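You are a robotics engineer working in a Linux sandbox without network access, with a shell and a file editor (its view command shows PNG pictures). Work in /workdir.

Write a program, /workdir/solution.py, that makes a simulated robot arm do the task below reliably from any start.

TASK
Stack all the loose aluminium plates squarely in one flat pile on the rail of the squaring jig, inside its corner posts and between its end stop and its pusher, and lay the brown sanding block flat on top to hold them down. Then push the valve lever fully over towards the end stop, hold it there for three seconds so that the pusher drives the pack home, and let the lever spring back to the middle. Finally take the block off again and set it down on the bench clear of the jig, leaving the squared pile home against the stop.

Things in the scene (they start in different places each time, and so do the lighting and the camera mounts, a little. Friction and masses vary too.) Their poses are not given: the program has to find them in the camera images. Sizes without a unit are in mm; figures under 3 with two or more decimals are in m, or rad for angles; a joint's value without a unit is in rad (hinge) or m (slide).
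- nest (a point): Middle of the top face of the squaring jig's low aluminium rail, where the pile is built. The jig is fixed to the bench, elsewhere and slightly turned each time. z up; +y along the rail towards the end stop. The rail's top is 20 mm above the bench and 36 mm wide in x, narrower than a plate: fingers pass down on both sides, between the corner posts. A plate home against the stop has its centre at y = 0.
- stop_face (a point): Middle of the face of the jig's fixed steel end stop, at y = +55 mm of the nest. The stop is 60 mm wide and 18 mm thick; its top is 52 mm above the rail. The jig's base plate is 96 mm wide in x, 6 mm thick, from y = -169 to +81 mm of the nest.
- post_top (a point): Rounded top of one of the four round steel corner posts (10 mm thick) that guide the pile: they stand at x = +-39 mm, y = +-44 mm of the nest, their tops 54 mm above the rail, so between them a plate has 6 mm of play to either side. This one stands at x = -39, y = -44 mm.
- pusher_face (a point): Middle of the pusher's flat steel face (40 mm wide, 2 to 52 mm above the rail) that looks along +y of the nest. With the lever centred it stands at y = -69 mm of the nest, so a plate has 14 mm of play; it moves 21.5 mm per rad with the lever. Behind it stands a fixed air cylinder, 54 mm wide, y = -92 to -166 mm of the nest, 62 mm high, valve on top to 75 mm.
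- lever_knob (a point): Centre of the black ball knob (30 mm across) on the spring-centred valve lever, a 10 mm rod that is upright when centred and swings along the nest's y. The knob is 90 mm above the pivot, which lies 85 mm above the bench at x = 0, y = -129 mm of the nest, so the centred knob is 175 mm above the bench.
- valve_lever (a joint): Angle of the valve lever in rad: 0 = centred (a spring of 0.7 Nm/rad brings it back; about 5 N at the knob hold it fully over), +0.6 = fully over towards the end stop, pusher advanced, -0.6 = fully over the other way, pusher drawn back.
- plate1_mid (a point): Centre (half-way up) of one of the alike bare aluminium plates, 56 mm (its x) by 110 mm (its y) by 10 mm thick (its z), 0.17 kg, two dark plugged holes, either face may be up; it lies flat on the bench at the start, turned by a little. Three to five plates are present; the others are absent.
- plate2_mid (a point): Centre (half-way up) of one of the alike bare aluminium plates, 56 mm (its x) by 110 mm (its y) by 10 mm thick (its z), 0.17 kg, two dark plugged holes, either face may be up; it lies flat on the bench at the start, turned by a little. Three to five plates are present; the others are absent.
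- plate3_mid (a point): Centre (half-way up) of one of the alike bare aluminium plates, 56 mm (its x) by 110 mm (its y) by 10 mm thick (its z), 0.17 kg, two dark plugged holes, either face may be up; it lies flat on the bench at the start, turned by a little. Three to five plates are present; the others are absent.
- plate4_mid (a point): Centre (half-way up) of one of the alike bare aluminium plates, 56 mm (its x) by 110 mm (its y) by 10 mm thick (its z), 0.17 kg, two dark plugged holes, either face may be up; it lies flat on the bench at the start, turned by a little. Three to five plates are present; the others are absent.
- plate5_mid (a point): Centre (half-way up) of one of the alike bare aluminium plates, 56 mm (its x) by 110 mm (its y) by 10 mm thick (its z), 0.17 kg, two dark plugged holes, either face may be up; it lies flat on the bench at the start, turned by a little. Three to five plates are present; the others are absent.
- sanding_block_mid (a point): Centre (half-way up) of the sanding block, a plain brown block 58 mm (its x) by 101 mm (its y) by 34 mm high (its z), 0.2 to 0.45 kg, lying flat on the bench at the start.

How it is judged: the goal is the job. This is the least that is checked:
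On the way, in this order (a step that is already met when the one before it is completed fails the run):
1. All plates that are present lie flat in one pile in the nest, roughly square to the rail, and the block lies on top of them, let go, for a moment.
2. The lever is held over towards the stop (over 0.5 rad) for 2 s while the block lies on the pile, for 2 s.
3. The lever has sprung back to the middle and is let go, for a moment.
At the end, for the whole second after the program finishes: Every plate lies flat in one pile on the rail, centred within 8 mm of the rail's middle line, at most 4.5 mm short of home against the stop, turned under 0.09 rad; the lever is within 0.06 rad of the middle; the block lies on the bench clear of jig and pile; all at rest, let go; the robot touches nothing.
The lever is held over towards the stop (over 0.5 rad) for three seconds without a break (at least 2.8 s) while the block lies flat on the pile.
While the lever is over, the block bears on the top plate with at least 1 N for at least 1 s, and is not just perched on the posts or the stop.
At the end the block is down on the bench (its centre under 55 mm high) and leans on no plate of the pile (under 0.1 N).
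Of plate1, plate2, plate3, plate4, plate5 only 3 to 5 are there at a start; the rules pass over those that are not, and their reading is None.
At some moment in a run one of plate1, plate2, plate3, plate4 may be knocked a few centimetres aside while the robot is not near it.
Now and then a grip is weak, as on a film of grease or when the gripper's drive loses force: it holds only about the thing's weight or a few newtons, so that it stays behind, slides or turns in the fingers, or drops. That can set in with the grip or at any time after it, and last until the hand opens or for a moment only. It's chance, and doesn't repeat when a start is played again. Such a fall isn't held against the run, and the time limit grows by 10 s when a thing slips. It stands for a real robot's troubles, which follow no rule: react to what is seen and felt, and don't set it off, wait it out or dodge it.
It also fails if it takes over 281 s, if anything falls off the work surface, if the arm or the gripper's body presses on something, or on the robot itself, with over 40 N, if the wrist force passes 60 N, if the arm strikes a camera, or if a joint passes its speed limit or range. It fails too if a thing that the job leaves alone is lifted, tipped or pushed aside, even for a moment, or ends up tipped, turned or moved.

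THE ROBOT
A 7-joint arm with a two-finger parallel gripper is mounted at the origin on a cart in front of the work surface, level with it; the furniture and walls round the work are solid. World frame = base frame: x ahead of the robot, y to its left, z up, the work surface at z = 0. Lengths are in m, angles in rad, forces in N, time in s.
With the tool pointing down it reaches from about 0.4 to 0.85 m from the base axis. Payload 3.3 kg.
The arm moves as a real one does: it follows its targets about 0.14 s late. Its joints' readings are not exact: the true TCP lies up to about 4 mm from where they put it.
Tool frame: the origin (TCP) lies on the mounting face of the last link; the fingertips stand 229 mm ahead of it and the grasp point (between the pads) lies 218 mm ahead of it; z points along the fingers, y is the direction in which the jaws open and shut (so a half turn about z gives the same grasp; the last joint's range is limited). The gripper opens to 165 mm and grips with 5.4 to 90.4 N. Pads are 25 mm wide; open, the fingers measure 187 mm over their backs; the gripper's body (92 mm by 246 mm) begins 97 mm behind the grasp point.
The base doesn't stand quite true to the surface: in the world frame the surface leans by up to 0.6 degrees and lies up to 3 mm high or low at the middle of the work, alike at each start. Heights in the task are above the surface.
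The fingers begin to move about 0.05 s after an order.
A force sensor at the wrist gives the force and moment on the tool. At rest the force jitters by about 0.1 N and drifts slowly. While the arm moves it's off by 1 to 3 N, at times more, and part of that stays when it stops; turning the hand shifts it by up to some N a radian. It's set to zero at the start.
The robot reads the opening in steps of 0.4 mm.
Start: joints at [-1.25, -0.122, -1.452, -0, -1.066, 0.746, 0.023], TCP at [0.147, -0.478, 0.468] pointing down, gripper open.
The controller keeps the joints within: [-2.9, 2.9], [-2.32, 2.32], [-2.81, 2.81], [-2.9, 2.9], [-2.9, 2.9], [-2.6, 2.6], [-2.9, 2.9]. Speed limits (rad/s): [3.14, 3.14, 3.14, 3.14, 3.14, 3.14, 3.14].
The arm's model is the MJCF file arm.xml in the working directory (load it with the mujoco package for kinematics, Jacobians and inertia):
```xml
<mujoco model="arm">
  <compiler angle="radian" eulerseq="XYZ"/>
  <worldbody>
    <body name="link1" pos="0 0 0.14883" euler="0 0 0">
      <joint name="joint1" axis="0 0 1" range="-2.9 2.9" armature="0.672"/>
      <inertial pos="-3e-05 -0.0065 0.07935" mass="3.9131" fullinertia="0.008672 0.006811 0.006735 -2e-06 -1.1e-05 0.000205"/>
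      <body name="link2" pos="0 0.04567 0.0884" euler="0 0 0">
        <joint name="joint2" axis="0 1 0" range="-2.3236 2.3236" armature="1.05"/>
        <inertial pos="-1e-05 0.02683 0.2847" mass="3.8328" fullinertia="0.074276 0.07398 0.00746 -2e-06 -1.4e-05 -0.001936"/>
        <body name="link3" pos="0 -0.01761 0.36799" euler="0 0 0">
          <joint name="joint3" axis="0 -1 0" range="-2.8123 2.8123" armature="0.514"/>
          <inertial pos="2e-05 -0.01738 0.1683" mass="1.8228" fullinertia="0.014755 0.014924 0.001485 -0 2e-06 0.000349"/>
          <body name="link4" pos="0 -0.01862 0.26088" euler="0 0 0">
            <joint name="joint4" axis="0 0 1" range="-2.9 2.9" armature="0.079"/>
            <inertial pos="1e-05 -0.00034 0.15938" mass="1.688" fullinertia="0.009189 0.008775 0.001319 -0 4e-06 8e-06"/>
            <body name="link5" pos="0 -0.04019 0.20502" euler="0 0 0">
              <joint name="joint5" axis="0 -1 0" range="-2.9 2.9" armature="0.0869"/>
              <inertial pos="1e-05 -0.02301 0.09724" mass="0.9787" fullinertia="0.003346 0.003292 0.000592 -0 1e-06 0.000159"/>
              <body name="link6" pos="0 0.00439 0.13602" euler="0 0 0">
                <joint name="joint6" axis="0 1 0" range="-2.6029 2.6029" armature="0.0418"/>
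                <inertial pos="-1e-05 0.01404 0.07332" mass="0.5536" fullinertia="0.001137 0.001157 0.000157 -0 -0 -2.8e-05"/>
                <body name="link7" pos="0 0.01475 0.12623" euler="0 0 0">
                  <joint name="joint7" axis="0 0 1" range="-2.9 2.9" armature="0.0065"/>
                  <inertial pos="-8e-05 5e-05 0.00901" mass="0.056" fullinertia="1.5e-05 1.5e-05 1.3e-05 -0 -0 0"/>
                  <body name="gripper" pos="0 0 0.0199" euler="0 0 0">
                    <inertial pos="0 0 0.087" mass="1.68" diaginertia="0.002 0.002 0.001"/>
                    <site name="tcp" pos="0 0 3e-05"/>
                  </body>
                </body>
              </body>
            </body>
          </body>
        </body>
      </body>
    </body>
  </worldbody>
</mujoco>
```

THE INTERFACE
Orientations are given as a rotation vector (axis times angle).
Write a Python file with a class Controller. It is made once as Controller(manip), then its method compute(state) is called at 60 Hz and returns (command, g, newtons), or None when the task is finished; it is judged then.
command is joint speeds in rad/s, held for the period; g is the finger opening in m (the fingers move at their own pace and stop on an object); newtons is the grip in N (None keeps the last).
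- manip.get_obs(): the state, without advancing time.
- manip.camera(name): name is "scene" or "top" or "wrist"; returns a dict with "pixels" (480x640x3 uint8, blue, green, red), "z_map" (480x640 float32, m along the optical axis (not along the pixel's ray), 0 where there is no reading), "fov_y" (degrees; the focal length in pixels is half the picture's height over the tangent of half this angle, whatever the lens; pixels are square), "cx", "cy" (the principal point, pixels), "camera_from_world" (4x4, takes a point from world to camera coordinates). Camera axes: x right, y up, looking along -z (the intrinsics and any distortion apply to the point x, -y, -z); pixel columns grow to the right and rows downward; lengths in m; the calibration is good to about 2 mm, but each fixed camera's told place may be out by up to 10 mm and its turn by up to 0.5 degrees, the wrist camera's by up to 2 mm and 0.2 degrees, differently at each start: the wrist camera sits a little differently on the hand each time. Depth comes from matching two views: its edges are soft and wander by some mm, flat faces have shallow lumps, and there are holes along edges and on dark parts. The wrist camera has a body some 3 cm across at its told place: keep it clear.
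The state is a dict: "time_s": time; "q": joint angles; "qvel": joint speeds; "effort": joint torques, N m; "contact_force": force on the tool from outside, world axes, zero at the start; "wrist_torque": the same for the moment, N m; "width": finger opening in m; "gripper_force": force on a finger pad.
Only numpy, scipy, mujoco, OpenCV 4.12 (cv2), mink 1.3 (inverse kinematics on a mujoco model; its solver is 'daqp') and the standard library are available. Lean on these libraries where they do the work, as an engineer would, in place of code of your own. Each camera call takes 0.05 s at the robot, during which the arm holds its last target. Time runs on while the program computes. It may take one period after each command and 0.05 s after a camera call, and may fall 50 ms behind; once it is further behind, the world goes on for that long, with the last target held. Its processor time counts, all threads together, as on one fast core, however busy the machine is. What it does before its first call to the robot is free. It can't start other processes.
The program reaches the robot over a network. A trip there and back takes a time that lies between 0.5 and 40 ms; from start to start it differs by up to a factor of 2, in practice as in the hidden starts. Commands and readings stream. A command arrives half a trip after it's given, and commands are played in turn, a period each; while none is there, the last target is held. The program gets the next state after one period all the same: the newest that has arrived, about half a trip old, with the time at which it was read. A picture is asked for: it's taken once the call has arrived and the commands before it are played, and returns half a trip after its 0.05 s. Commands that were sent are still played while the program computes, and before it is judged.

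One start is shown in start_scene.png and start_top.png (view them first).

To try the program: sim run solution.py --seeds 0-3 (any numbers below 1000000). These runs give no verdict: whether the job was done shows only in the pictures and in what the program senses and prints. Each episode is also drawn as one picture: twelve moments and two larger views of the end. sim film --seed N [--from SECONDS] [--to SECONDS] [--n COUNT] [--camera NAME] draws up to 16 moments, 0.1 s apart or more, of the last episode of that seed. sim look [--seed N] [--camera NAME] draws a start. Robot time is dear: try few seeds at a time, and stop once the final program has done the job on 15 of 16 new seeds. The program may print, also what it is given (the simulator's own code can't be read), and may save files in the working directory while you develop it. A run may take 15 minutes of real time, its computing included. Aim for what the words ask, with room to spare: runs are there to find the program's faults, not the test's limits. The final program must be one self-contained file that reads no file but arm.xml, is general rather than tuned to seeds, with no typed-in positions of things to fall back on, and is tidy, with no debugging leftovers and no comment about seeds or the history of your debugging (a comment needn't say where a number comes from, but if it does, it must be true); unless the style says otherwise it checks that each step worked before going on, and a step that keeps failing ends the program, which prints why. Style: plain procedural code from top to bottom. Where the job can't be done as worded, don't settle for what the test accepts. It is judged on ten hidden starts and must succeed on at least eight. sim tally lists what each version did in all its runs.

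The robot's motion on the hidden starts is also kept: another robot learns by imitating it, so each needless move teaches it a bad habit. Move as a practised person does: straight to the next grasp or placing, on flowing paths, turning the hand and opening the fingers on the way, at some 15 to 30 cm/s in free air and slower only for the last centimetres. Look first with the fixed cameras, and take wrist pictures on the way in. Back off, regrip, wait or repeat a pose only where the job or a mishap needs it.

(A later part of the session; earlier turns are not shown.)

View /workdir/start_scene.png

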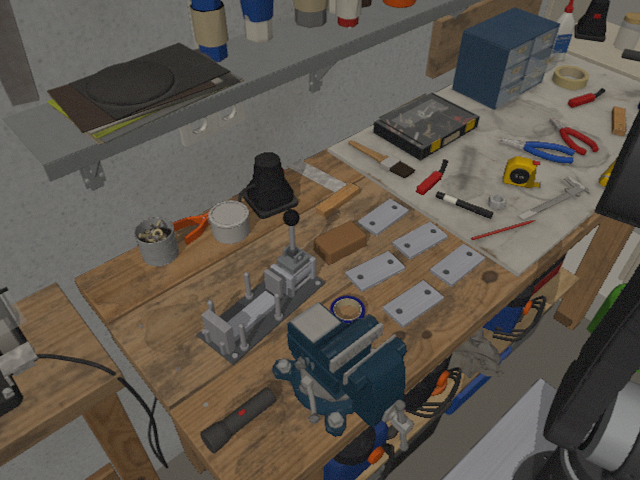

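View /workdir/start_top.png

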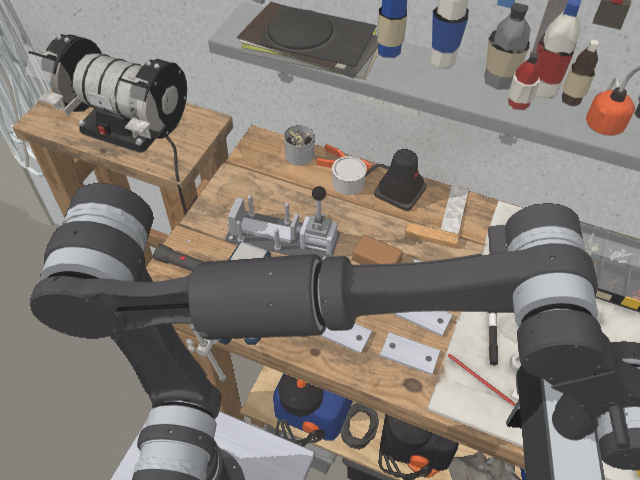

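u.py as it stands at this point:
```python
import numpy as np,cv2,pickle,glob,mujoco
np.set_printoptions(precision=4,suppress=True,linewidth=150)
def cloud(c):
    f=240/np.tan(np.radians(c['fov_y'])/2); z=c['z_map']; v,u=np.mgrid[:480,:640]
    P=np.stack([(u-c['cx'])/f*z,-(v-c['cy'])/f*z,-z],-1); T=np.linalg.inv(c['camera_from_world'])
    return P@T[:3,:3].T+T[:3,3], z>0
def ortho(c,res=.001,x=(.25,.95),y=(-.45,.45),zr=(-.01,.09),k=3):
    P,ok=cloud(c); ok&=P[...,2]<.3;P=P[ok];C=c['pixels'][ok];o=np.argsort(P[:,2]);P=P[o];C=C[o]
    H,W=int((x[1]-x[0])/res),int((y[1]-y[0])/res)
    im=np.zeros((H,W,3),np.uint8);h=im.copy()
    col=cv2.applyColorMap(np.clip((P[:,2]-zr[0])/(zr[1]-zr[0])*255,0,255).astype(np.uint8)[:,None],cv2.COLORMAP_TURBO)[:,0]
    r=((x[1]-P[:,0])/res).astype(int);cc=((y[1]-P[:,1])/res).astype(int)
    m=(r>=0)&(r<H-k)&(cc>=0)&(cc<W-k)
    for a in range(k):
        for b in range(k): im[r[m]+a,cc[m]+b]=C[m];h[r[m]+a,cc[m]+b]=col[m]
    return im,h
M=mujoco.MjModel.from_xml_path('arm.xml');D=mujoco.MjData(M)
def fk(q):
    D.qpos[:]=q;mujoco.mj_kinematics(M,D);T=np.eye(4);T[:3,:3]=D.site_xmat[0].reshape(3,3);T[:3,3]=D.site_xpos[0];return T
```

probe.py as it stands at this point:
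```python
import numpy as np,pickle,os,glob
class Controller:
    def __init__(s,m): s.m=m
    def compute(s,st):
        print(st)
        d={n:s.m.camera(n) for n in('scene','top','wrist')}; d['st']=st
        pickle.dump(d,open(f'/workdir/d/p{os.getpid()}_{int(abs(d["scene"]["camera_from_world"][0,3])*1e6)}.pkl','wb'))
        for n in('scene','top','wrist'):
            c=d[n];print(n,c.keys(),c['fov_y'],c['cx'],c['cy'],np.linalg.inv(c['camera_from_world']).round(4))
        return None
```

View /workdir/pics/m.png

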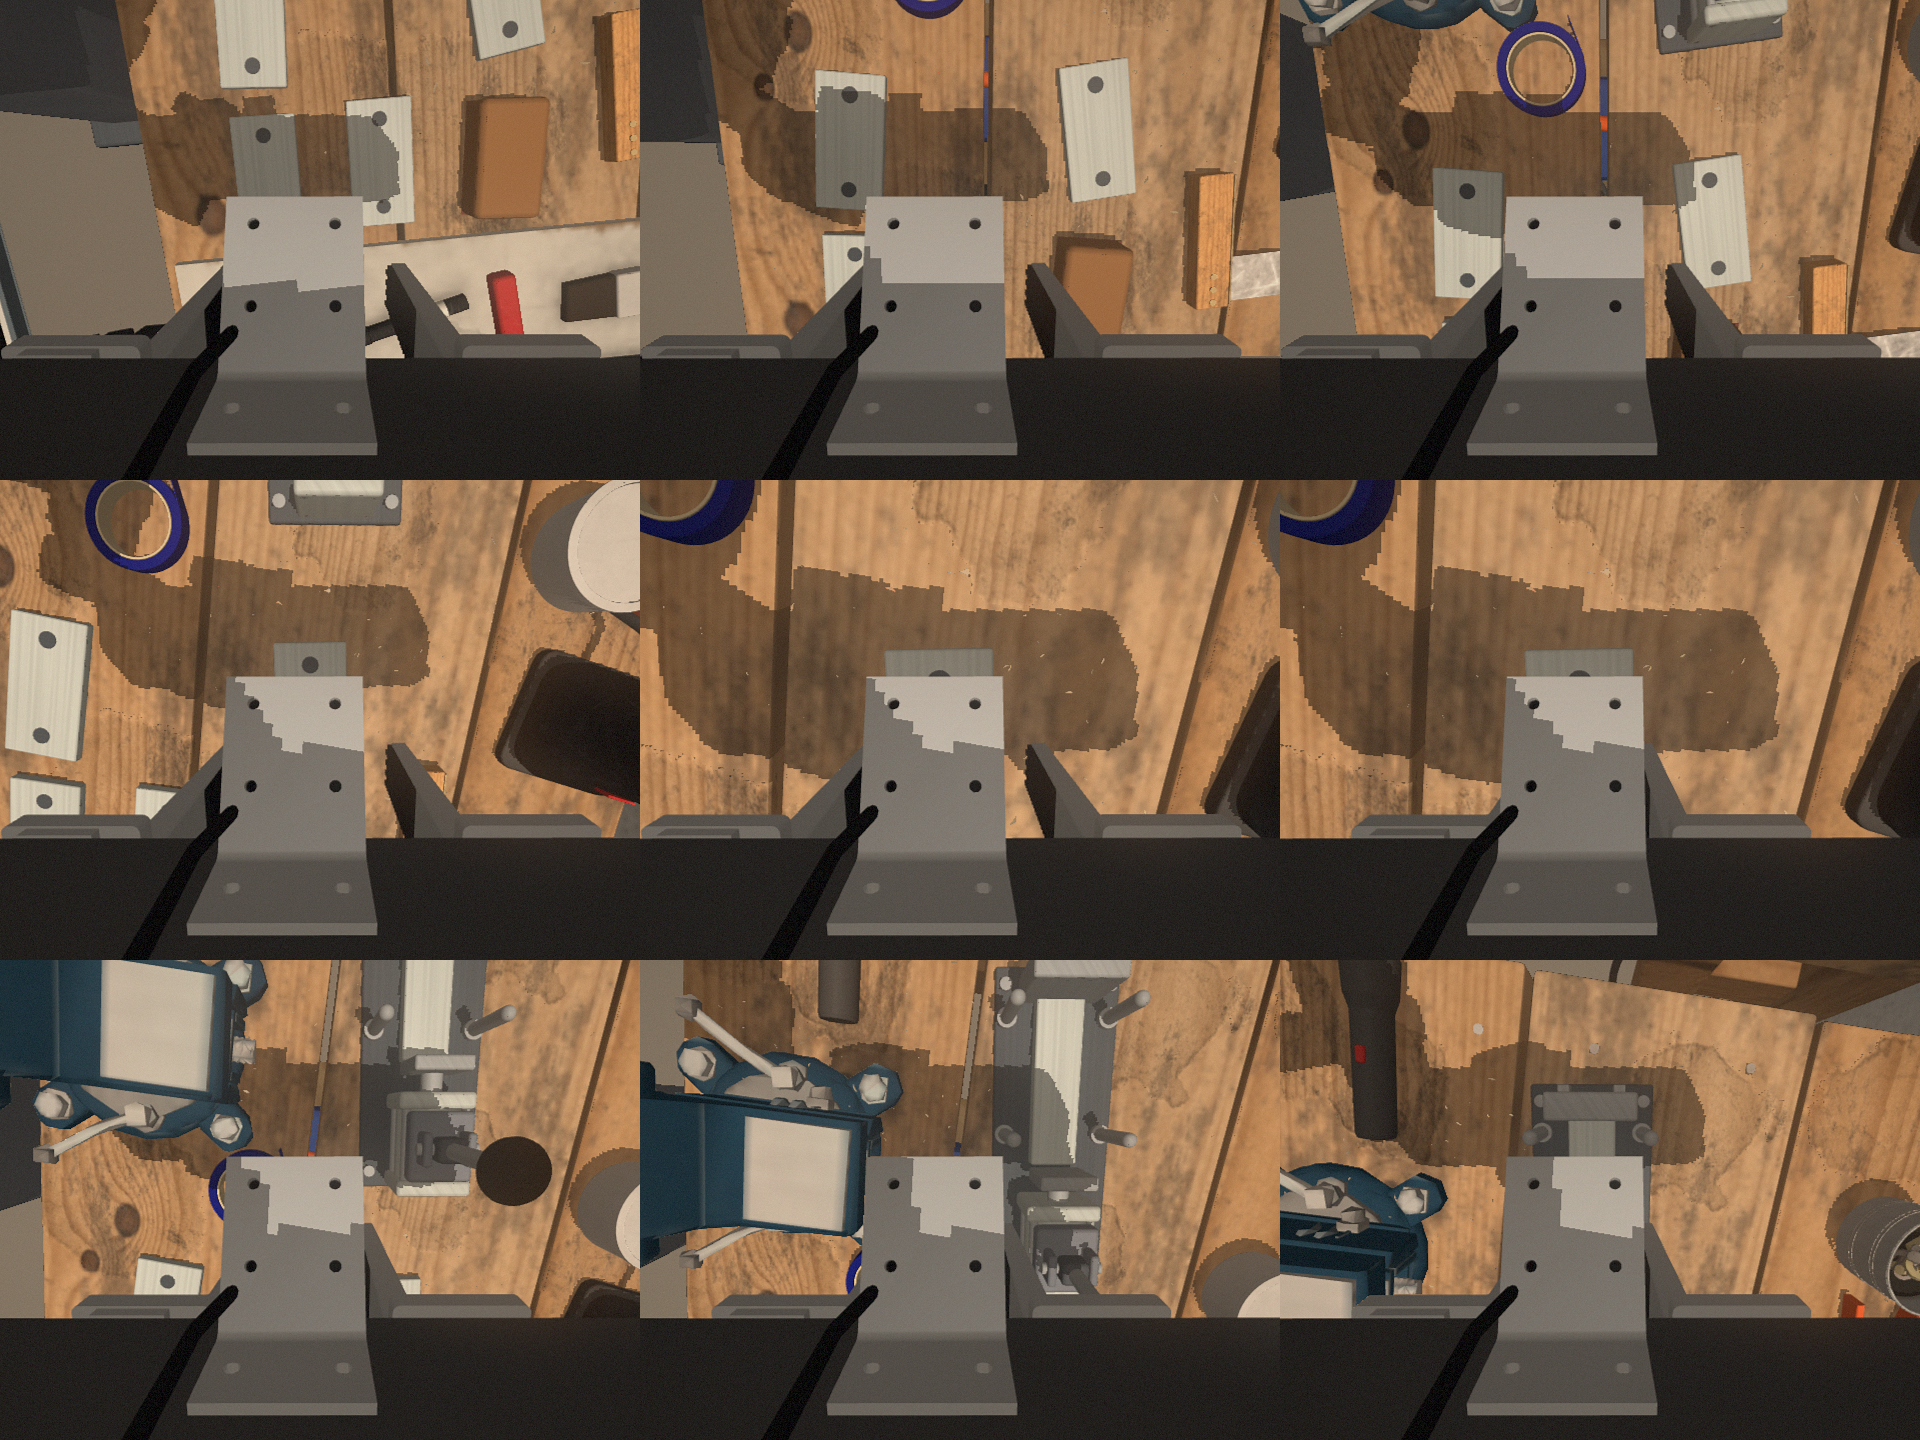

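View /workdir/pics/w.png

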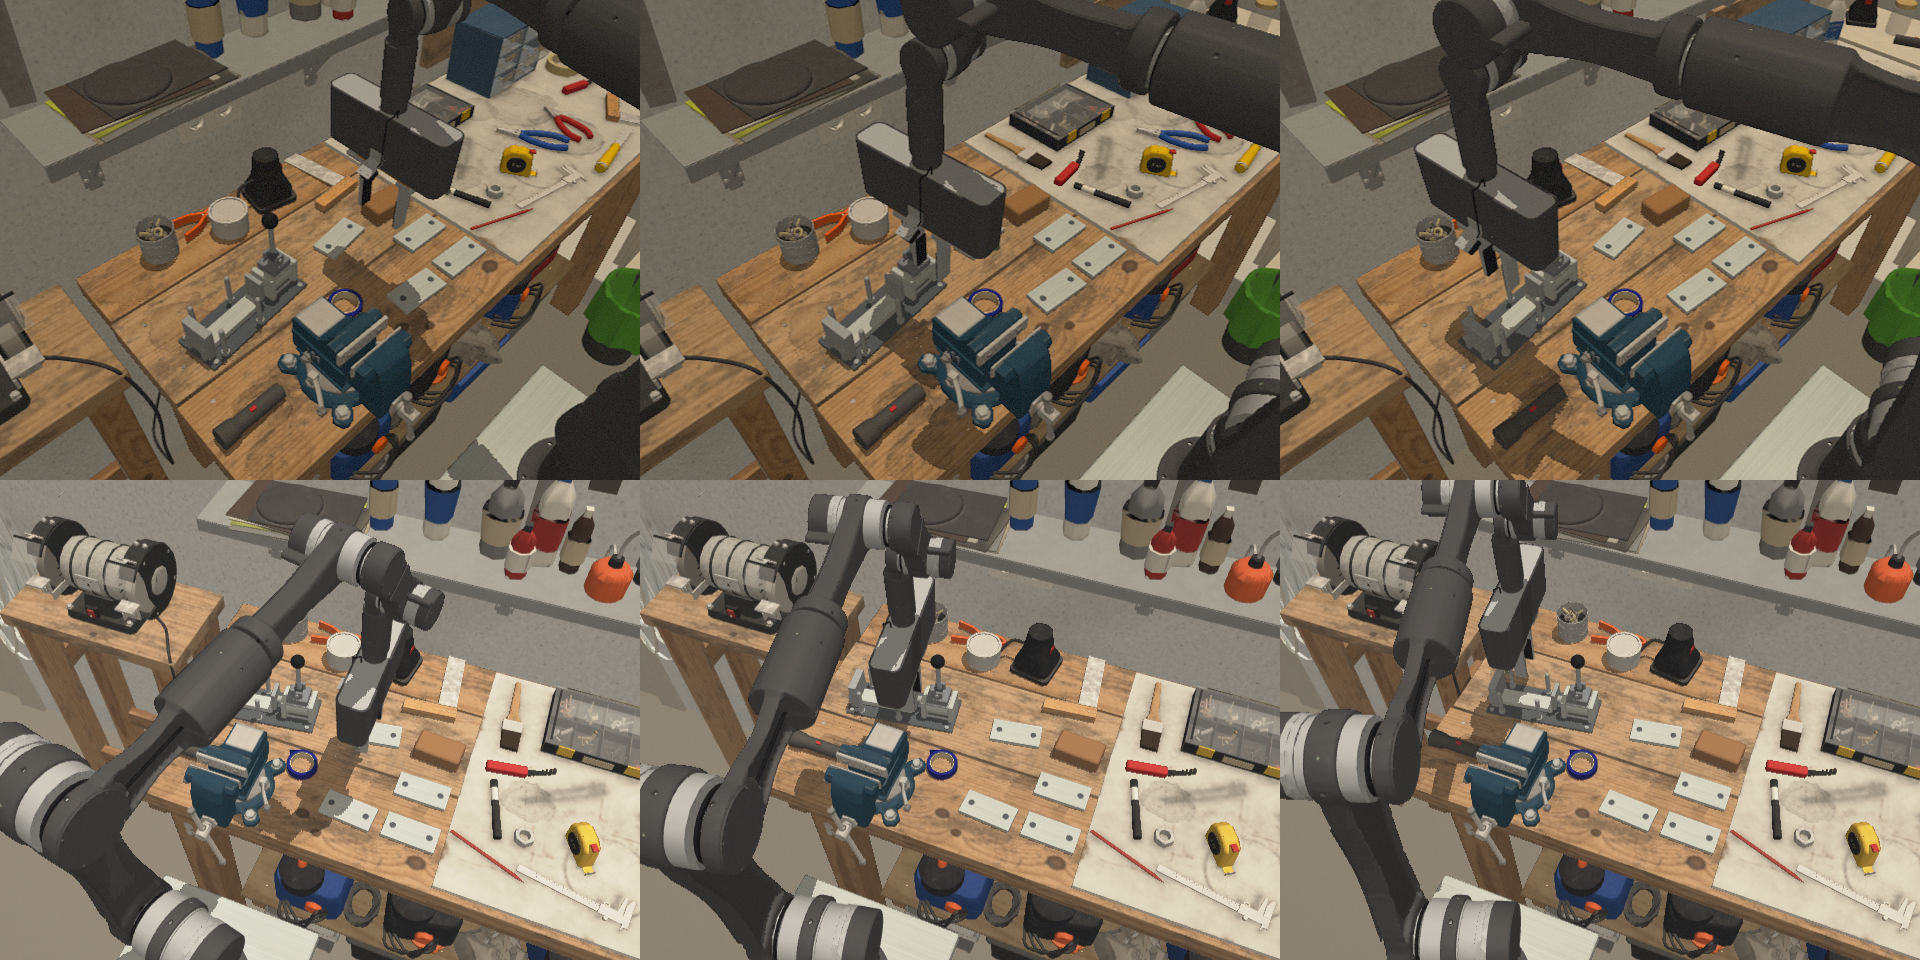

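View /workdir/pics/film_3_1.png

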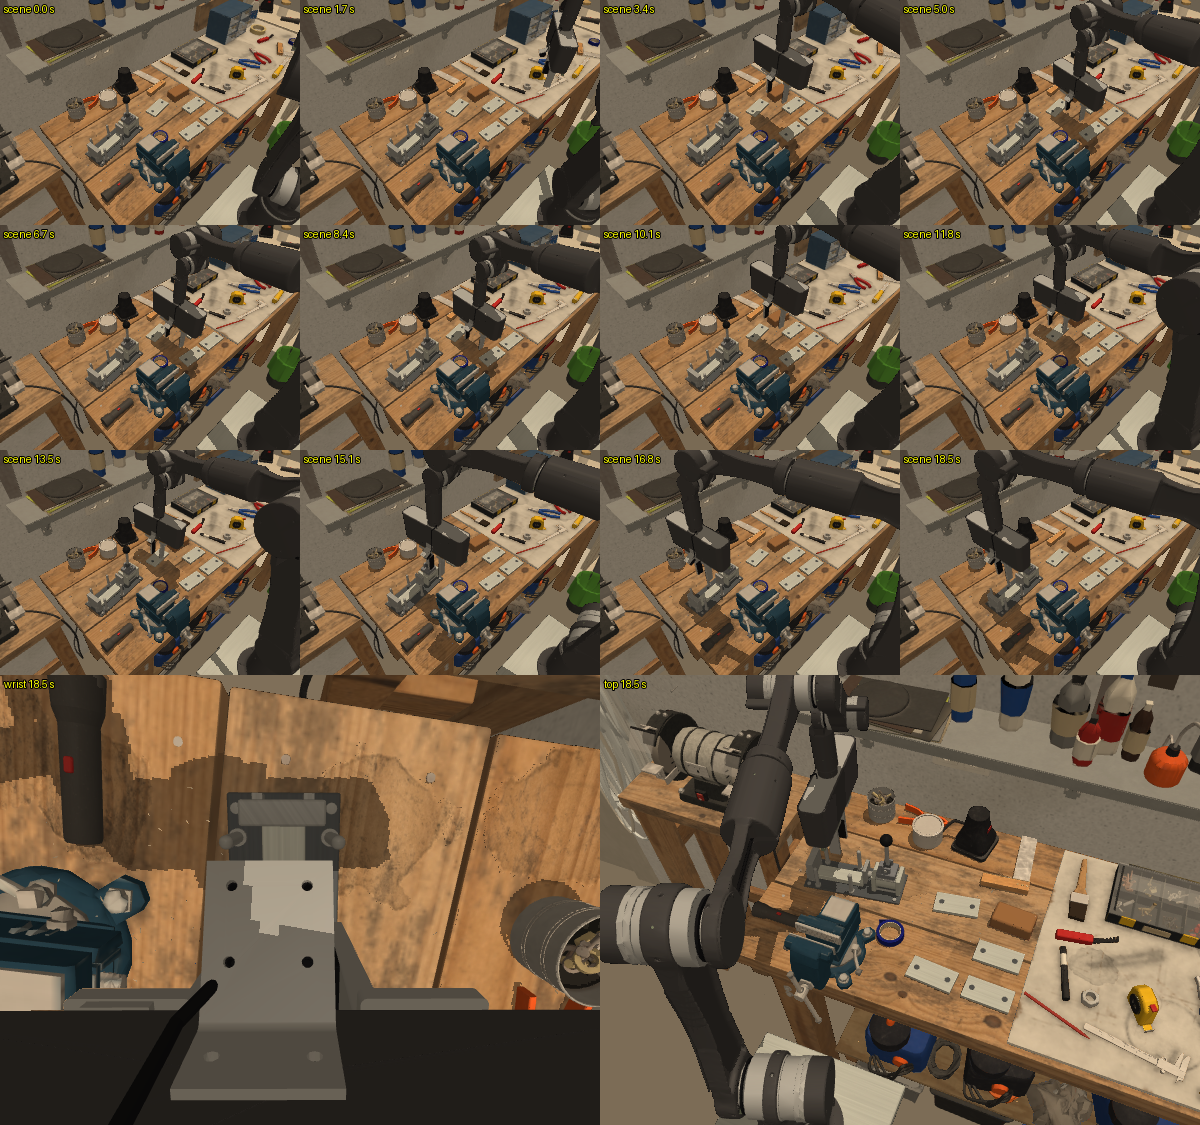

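```bash
cd /workdir; python -c "
from u import *
log,pics=pickle.load(open('d/run2.pkl','rb'))
for i in (0,220,480,628,760,888,966): print(i,((log[i][0]['q']-log[i][1])*1e3).round(2))
def plane(P):
  A=np.c_[P[:,0]-.5,P[:,1]+.12,np.ones(len(P))];k=np.array([0,0,np.median(P[:,2])])
  for t in(.01,.005,.003,.002,.002,.002):
    m=abs(A@k-P[:,2])<t;k=np.linalg.lstsq(A[m],P[m,2],rcond=None)[0]
  return k*1e3,np.std((A@k-P[:,2])[abs(A@k-P[:,2])<.005])*1e3
for n,c,st,k in pics:
  P,ok=cloud(c);m=ok&(abs(P[...,2])<.02)&(P[...,0]>.33)&(P[...,0]<.8)&(abs(P[...,1])<.3);print(n,k,plane(P[m]))
W=[p[1] for p in pics if p[0]=='wrist']
cv2.imwrite('pics/m.png',np.vstack([np.hstack(ortho(W[i],res=.0005,x=x,y=y,k=3,zr=zr)) for i,x,y,zr in[(0,(.35,.68),(-.35,.1),(-.01,.04)),(7,(.45,.68),(-.1,.35),(-.01,.09)),(6,(.45,.68),(-.1,.35),(-.01,.09))]]))
"
```

View /workdir/pics/m.png

```text
0 [-1.68  8.43  7.82  1.72 -0.4   7.1  -1.22]
220 [-0.12 -2.19  2.51 -1.74  1.33 -2.01 -1.51]
480 [-0.04 -3.36  3.72 -1.74  0.29 -0.71 -1.42]
628 [ 0.07 -3.56  2.1  -2.02  0.54  0.86 -1.52]
760 [ 0.01 -2.15  2.47 -1.72  1.42 -2.12 -1.41]
888 [-0.7  -2.39  2.33 -1.76  1.11 -1.86 -1.45]
966 [ 1.56 -2.73  2.33 -1.35  1.09  0.87 -1.53]
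scene 0 (array([-9.7604,  6.6145, -7.9588]), np.float64(2.0608619154586982))
top 0 (array([-12.3773,   5.1084,  -6.7906]), np.float64(2.562471648004687))
wrist 131 (array([-18.8028,   2.1407,  -1.2786]), np.float64(1.0428652748223912))
wrist 162 (array([-18.3045,   1.2107,  -1.1753]), np.float64(1.0383346813394843))
wrist 222 (array([-18.1952,   0.8425,  -1.0231]), np.float64(1.0726151699876405))
scene 222 (array([-10.588 ,   6.22  ,  -7.8549]), np.float64(2.04505052416276))
top 222 (array([-12.5774,   6.5412,  -6.9252]), np.float64(2.517526230194618))
wrist 628 (array([-17.8753,  -0.5274,  -0.5309]), np.float64(1.084461023862081))
wrist 714 (array([-17.0567,  -0.6502,  -1.0253]), np.float64(0.9832950839621041))
wrist 762 (array([-16.9925,  -0.8291,  -1.0198]), np.float64(0.9717465195825333))
wrist 840 (array([-17.6529,  -1.5469,  -0.3876]), np.float64(1.1347430181058293))
wrist 888 (array([-17.5288,  -1.5175,  -0.1122]), np.float64(1.1170050092772579))
scene 888 (array([-9.2949,  6.6284, -7.8812]), np.float64(2.0229722342871255))
top 888 (array([-12.7018,   4.7686,  -7.2915]), np.float64(2.514588326218874))
wrist 968 (array([-16.5484,  -0.7317,   0.1299]), np.float64(1.0184523037896194))
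scene 968 (array([-9.1849,  6.5349, -7.9417]), np.float64(2.019861266904736))
top 968 (array([-13.2347,   5.4089,  -7.1541]), np.float64(2.475981754066563))
```

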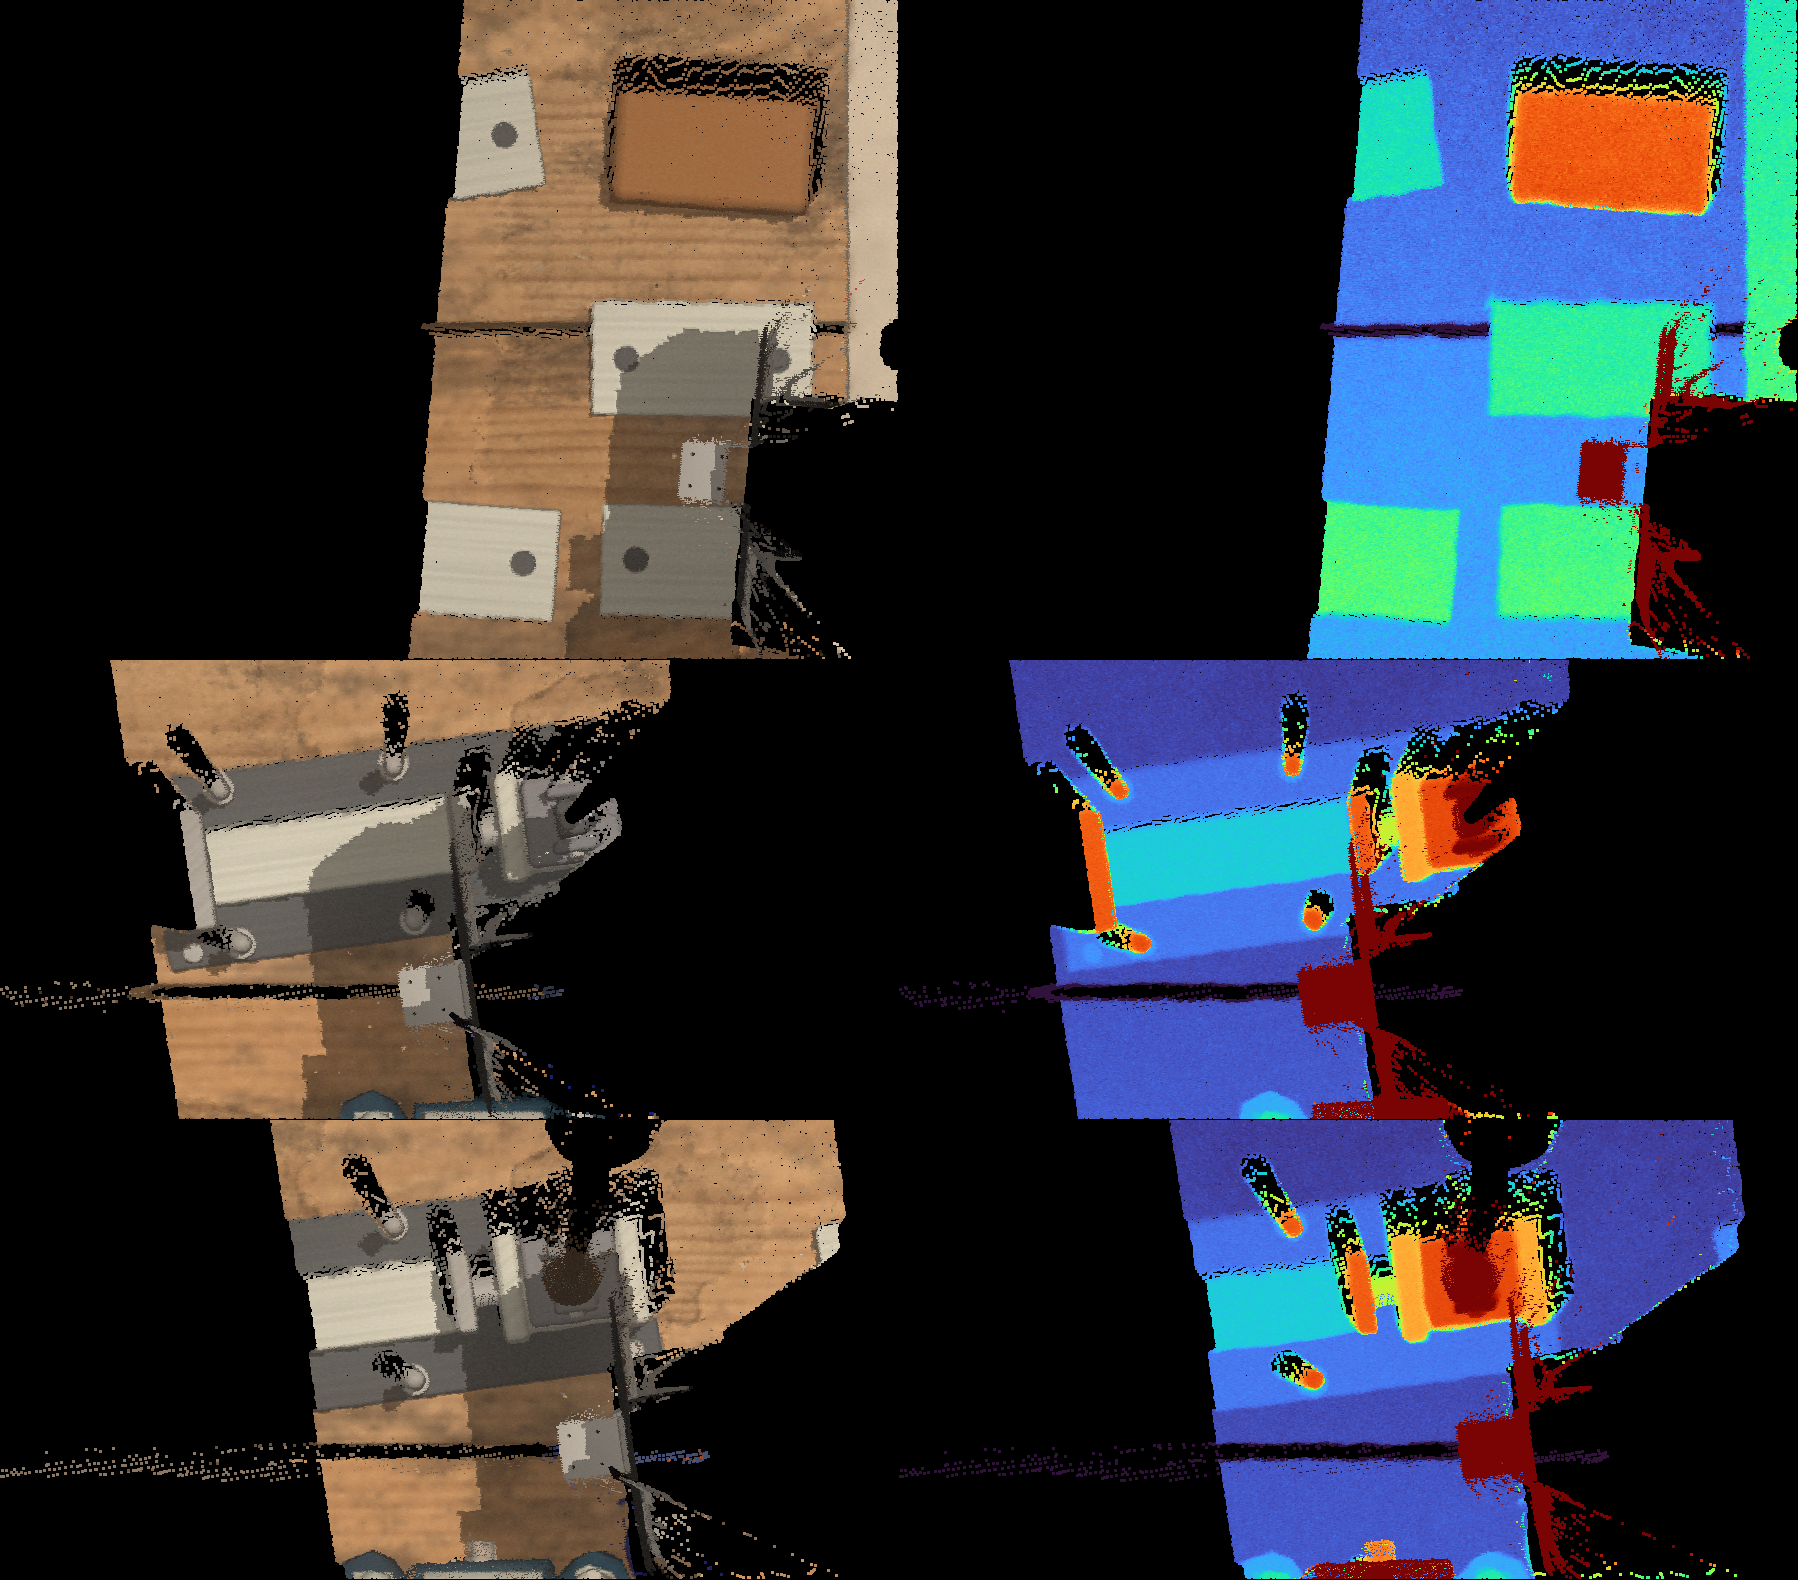

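```bash
cd /workdir; sed -i '/print/d' probe.py; sed -i "/for n in('scene','top','wrist'):$/d" probe.py; cat probe.py; sim run probe.py --seeds 3-16 | tail -2; ls -tr d
python -c "
from u import *
import os
F=sorted(glob.glob('d/p*'),key=os.path.getmtime)
I=[ortho(pickle.load(open(f,'rb'))['scene'],res=.0015,x=(.32,.78),y=(-.37,.35),k=2)[0] for f in F]
cv2.imwrite('pics/m.png',np.vstack([np.hstack(I[i:i+4]) for i in range(0,16,4)]))"
```

View /workdir/pics/m.png

```text
import numpy as np,pickle,os,glob
class Controller:
    def __init__(s,m): s.m=m
    def compute(s,st):
        d={n:s.m.camera(n) for n in('scene','top','wrist')}; d['st']=st
        pickle.dump(d,open(f'/workdir/d/p{os.getpid()}_{int(abs(d["scene"]["camera_from_world"][0,3])*1e6)}.pkl','wb'))
        return None
  peaks (forces smoothed over 0.04 s; joint_speed as a share of its limit): {'wrist_N': 0.11, 'joint_speed': 0.0}
14 run
p988_375473.pkl
p989_338819.pkl
run2.pkl
p1167_347836.pkl
p1168_375593.pkl
p1171_356998.pkl
p1169_382414.pkl
p1199_344887.pkl
p1208_345753.pkl
p1205_348009.pkl
p1202_349144.pkl
p1234_348786.pkl
p1231_342217.pkl
p1240_369998.pkl
p1237_339496.pkl
p1266_339937.pkl
p1263_334745.pkl
```

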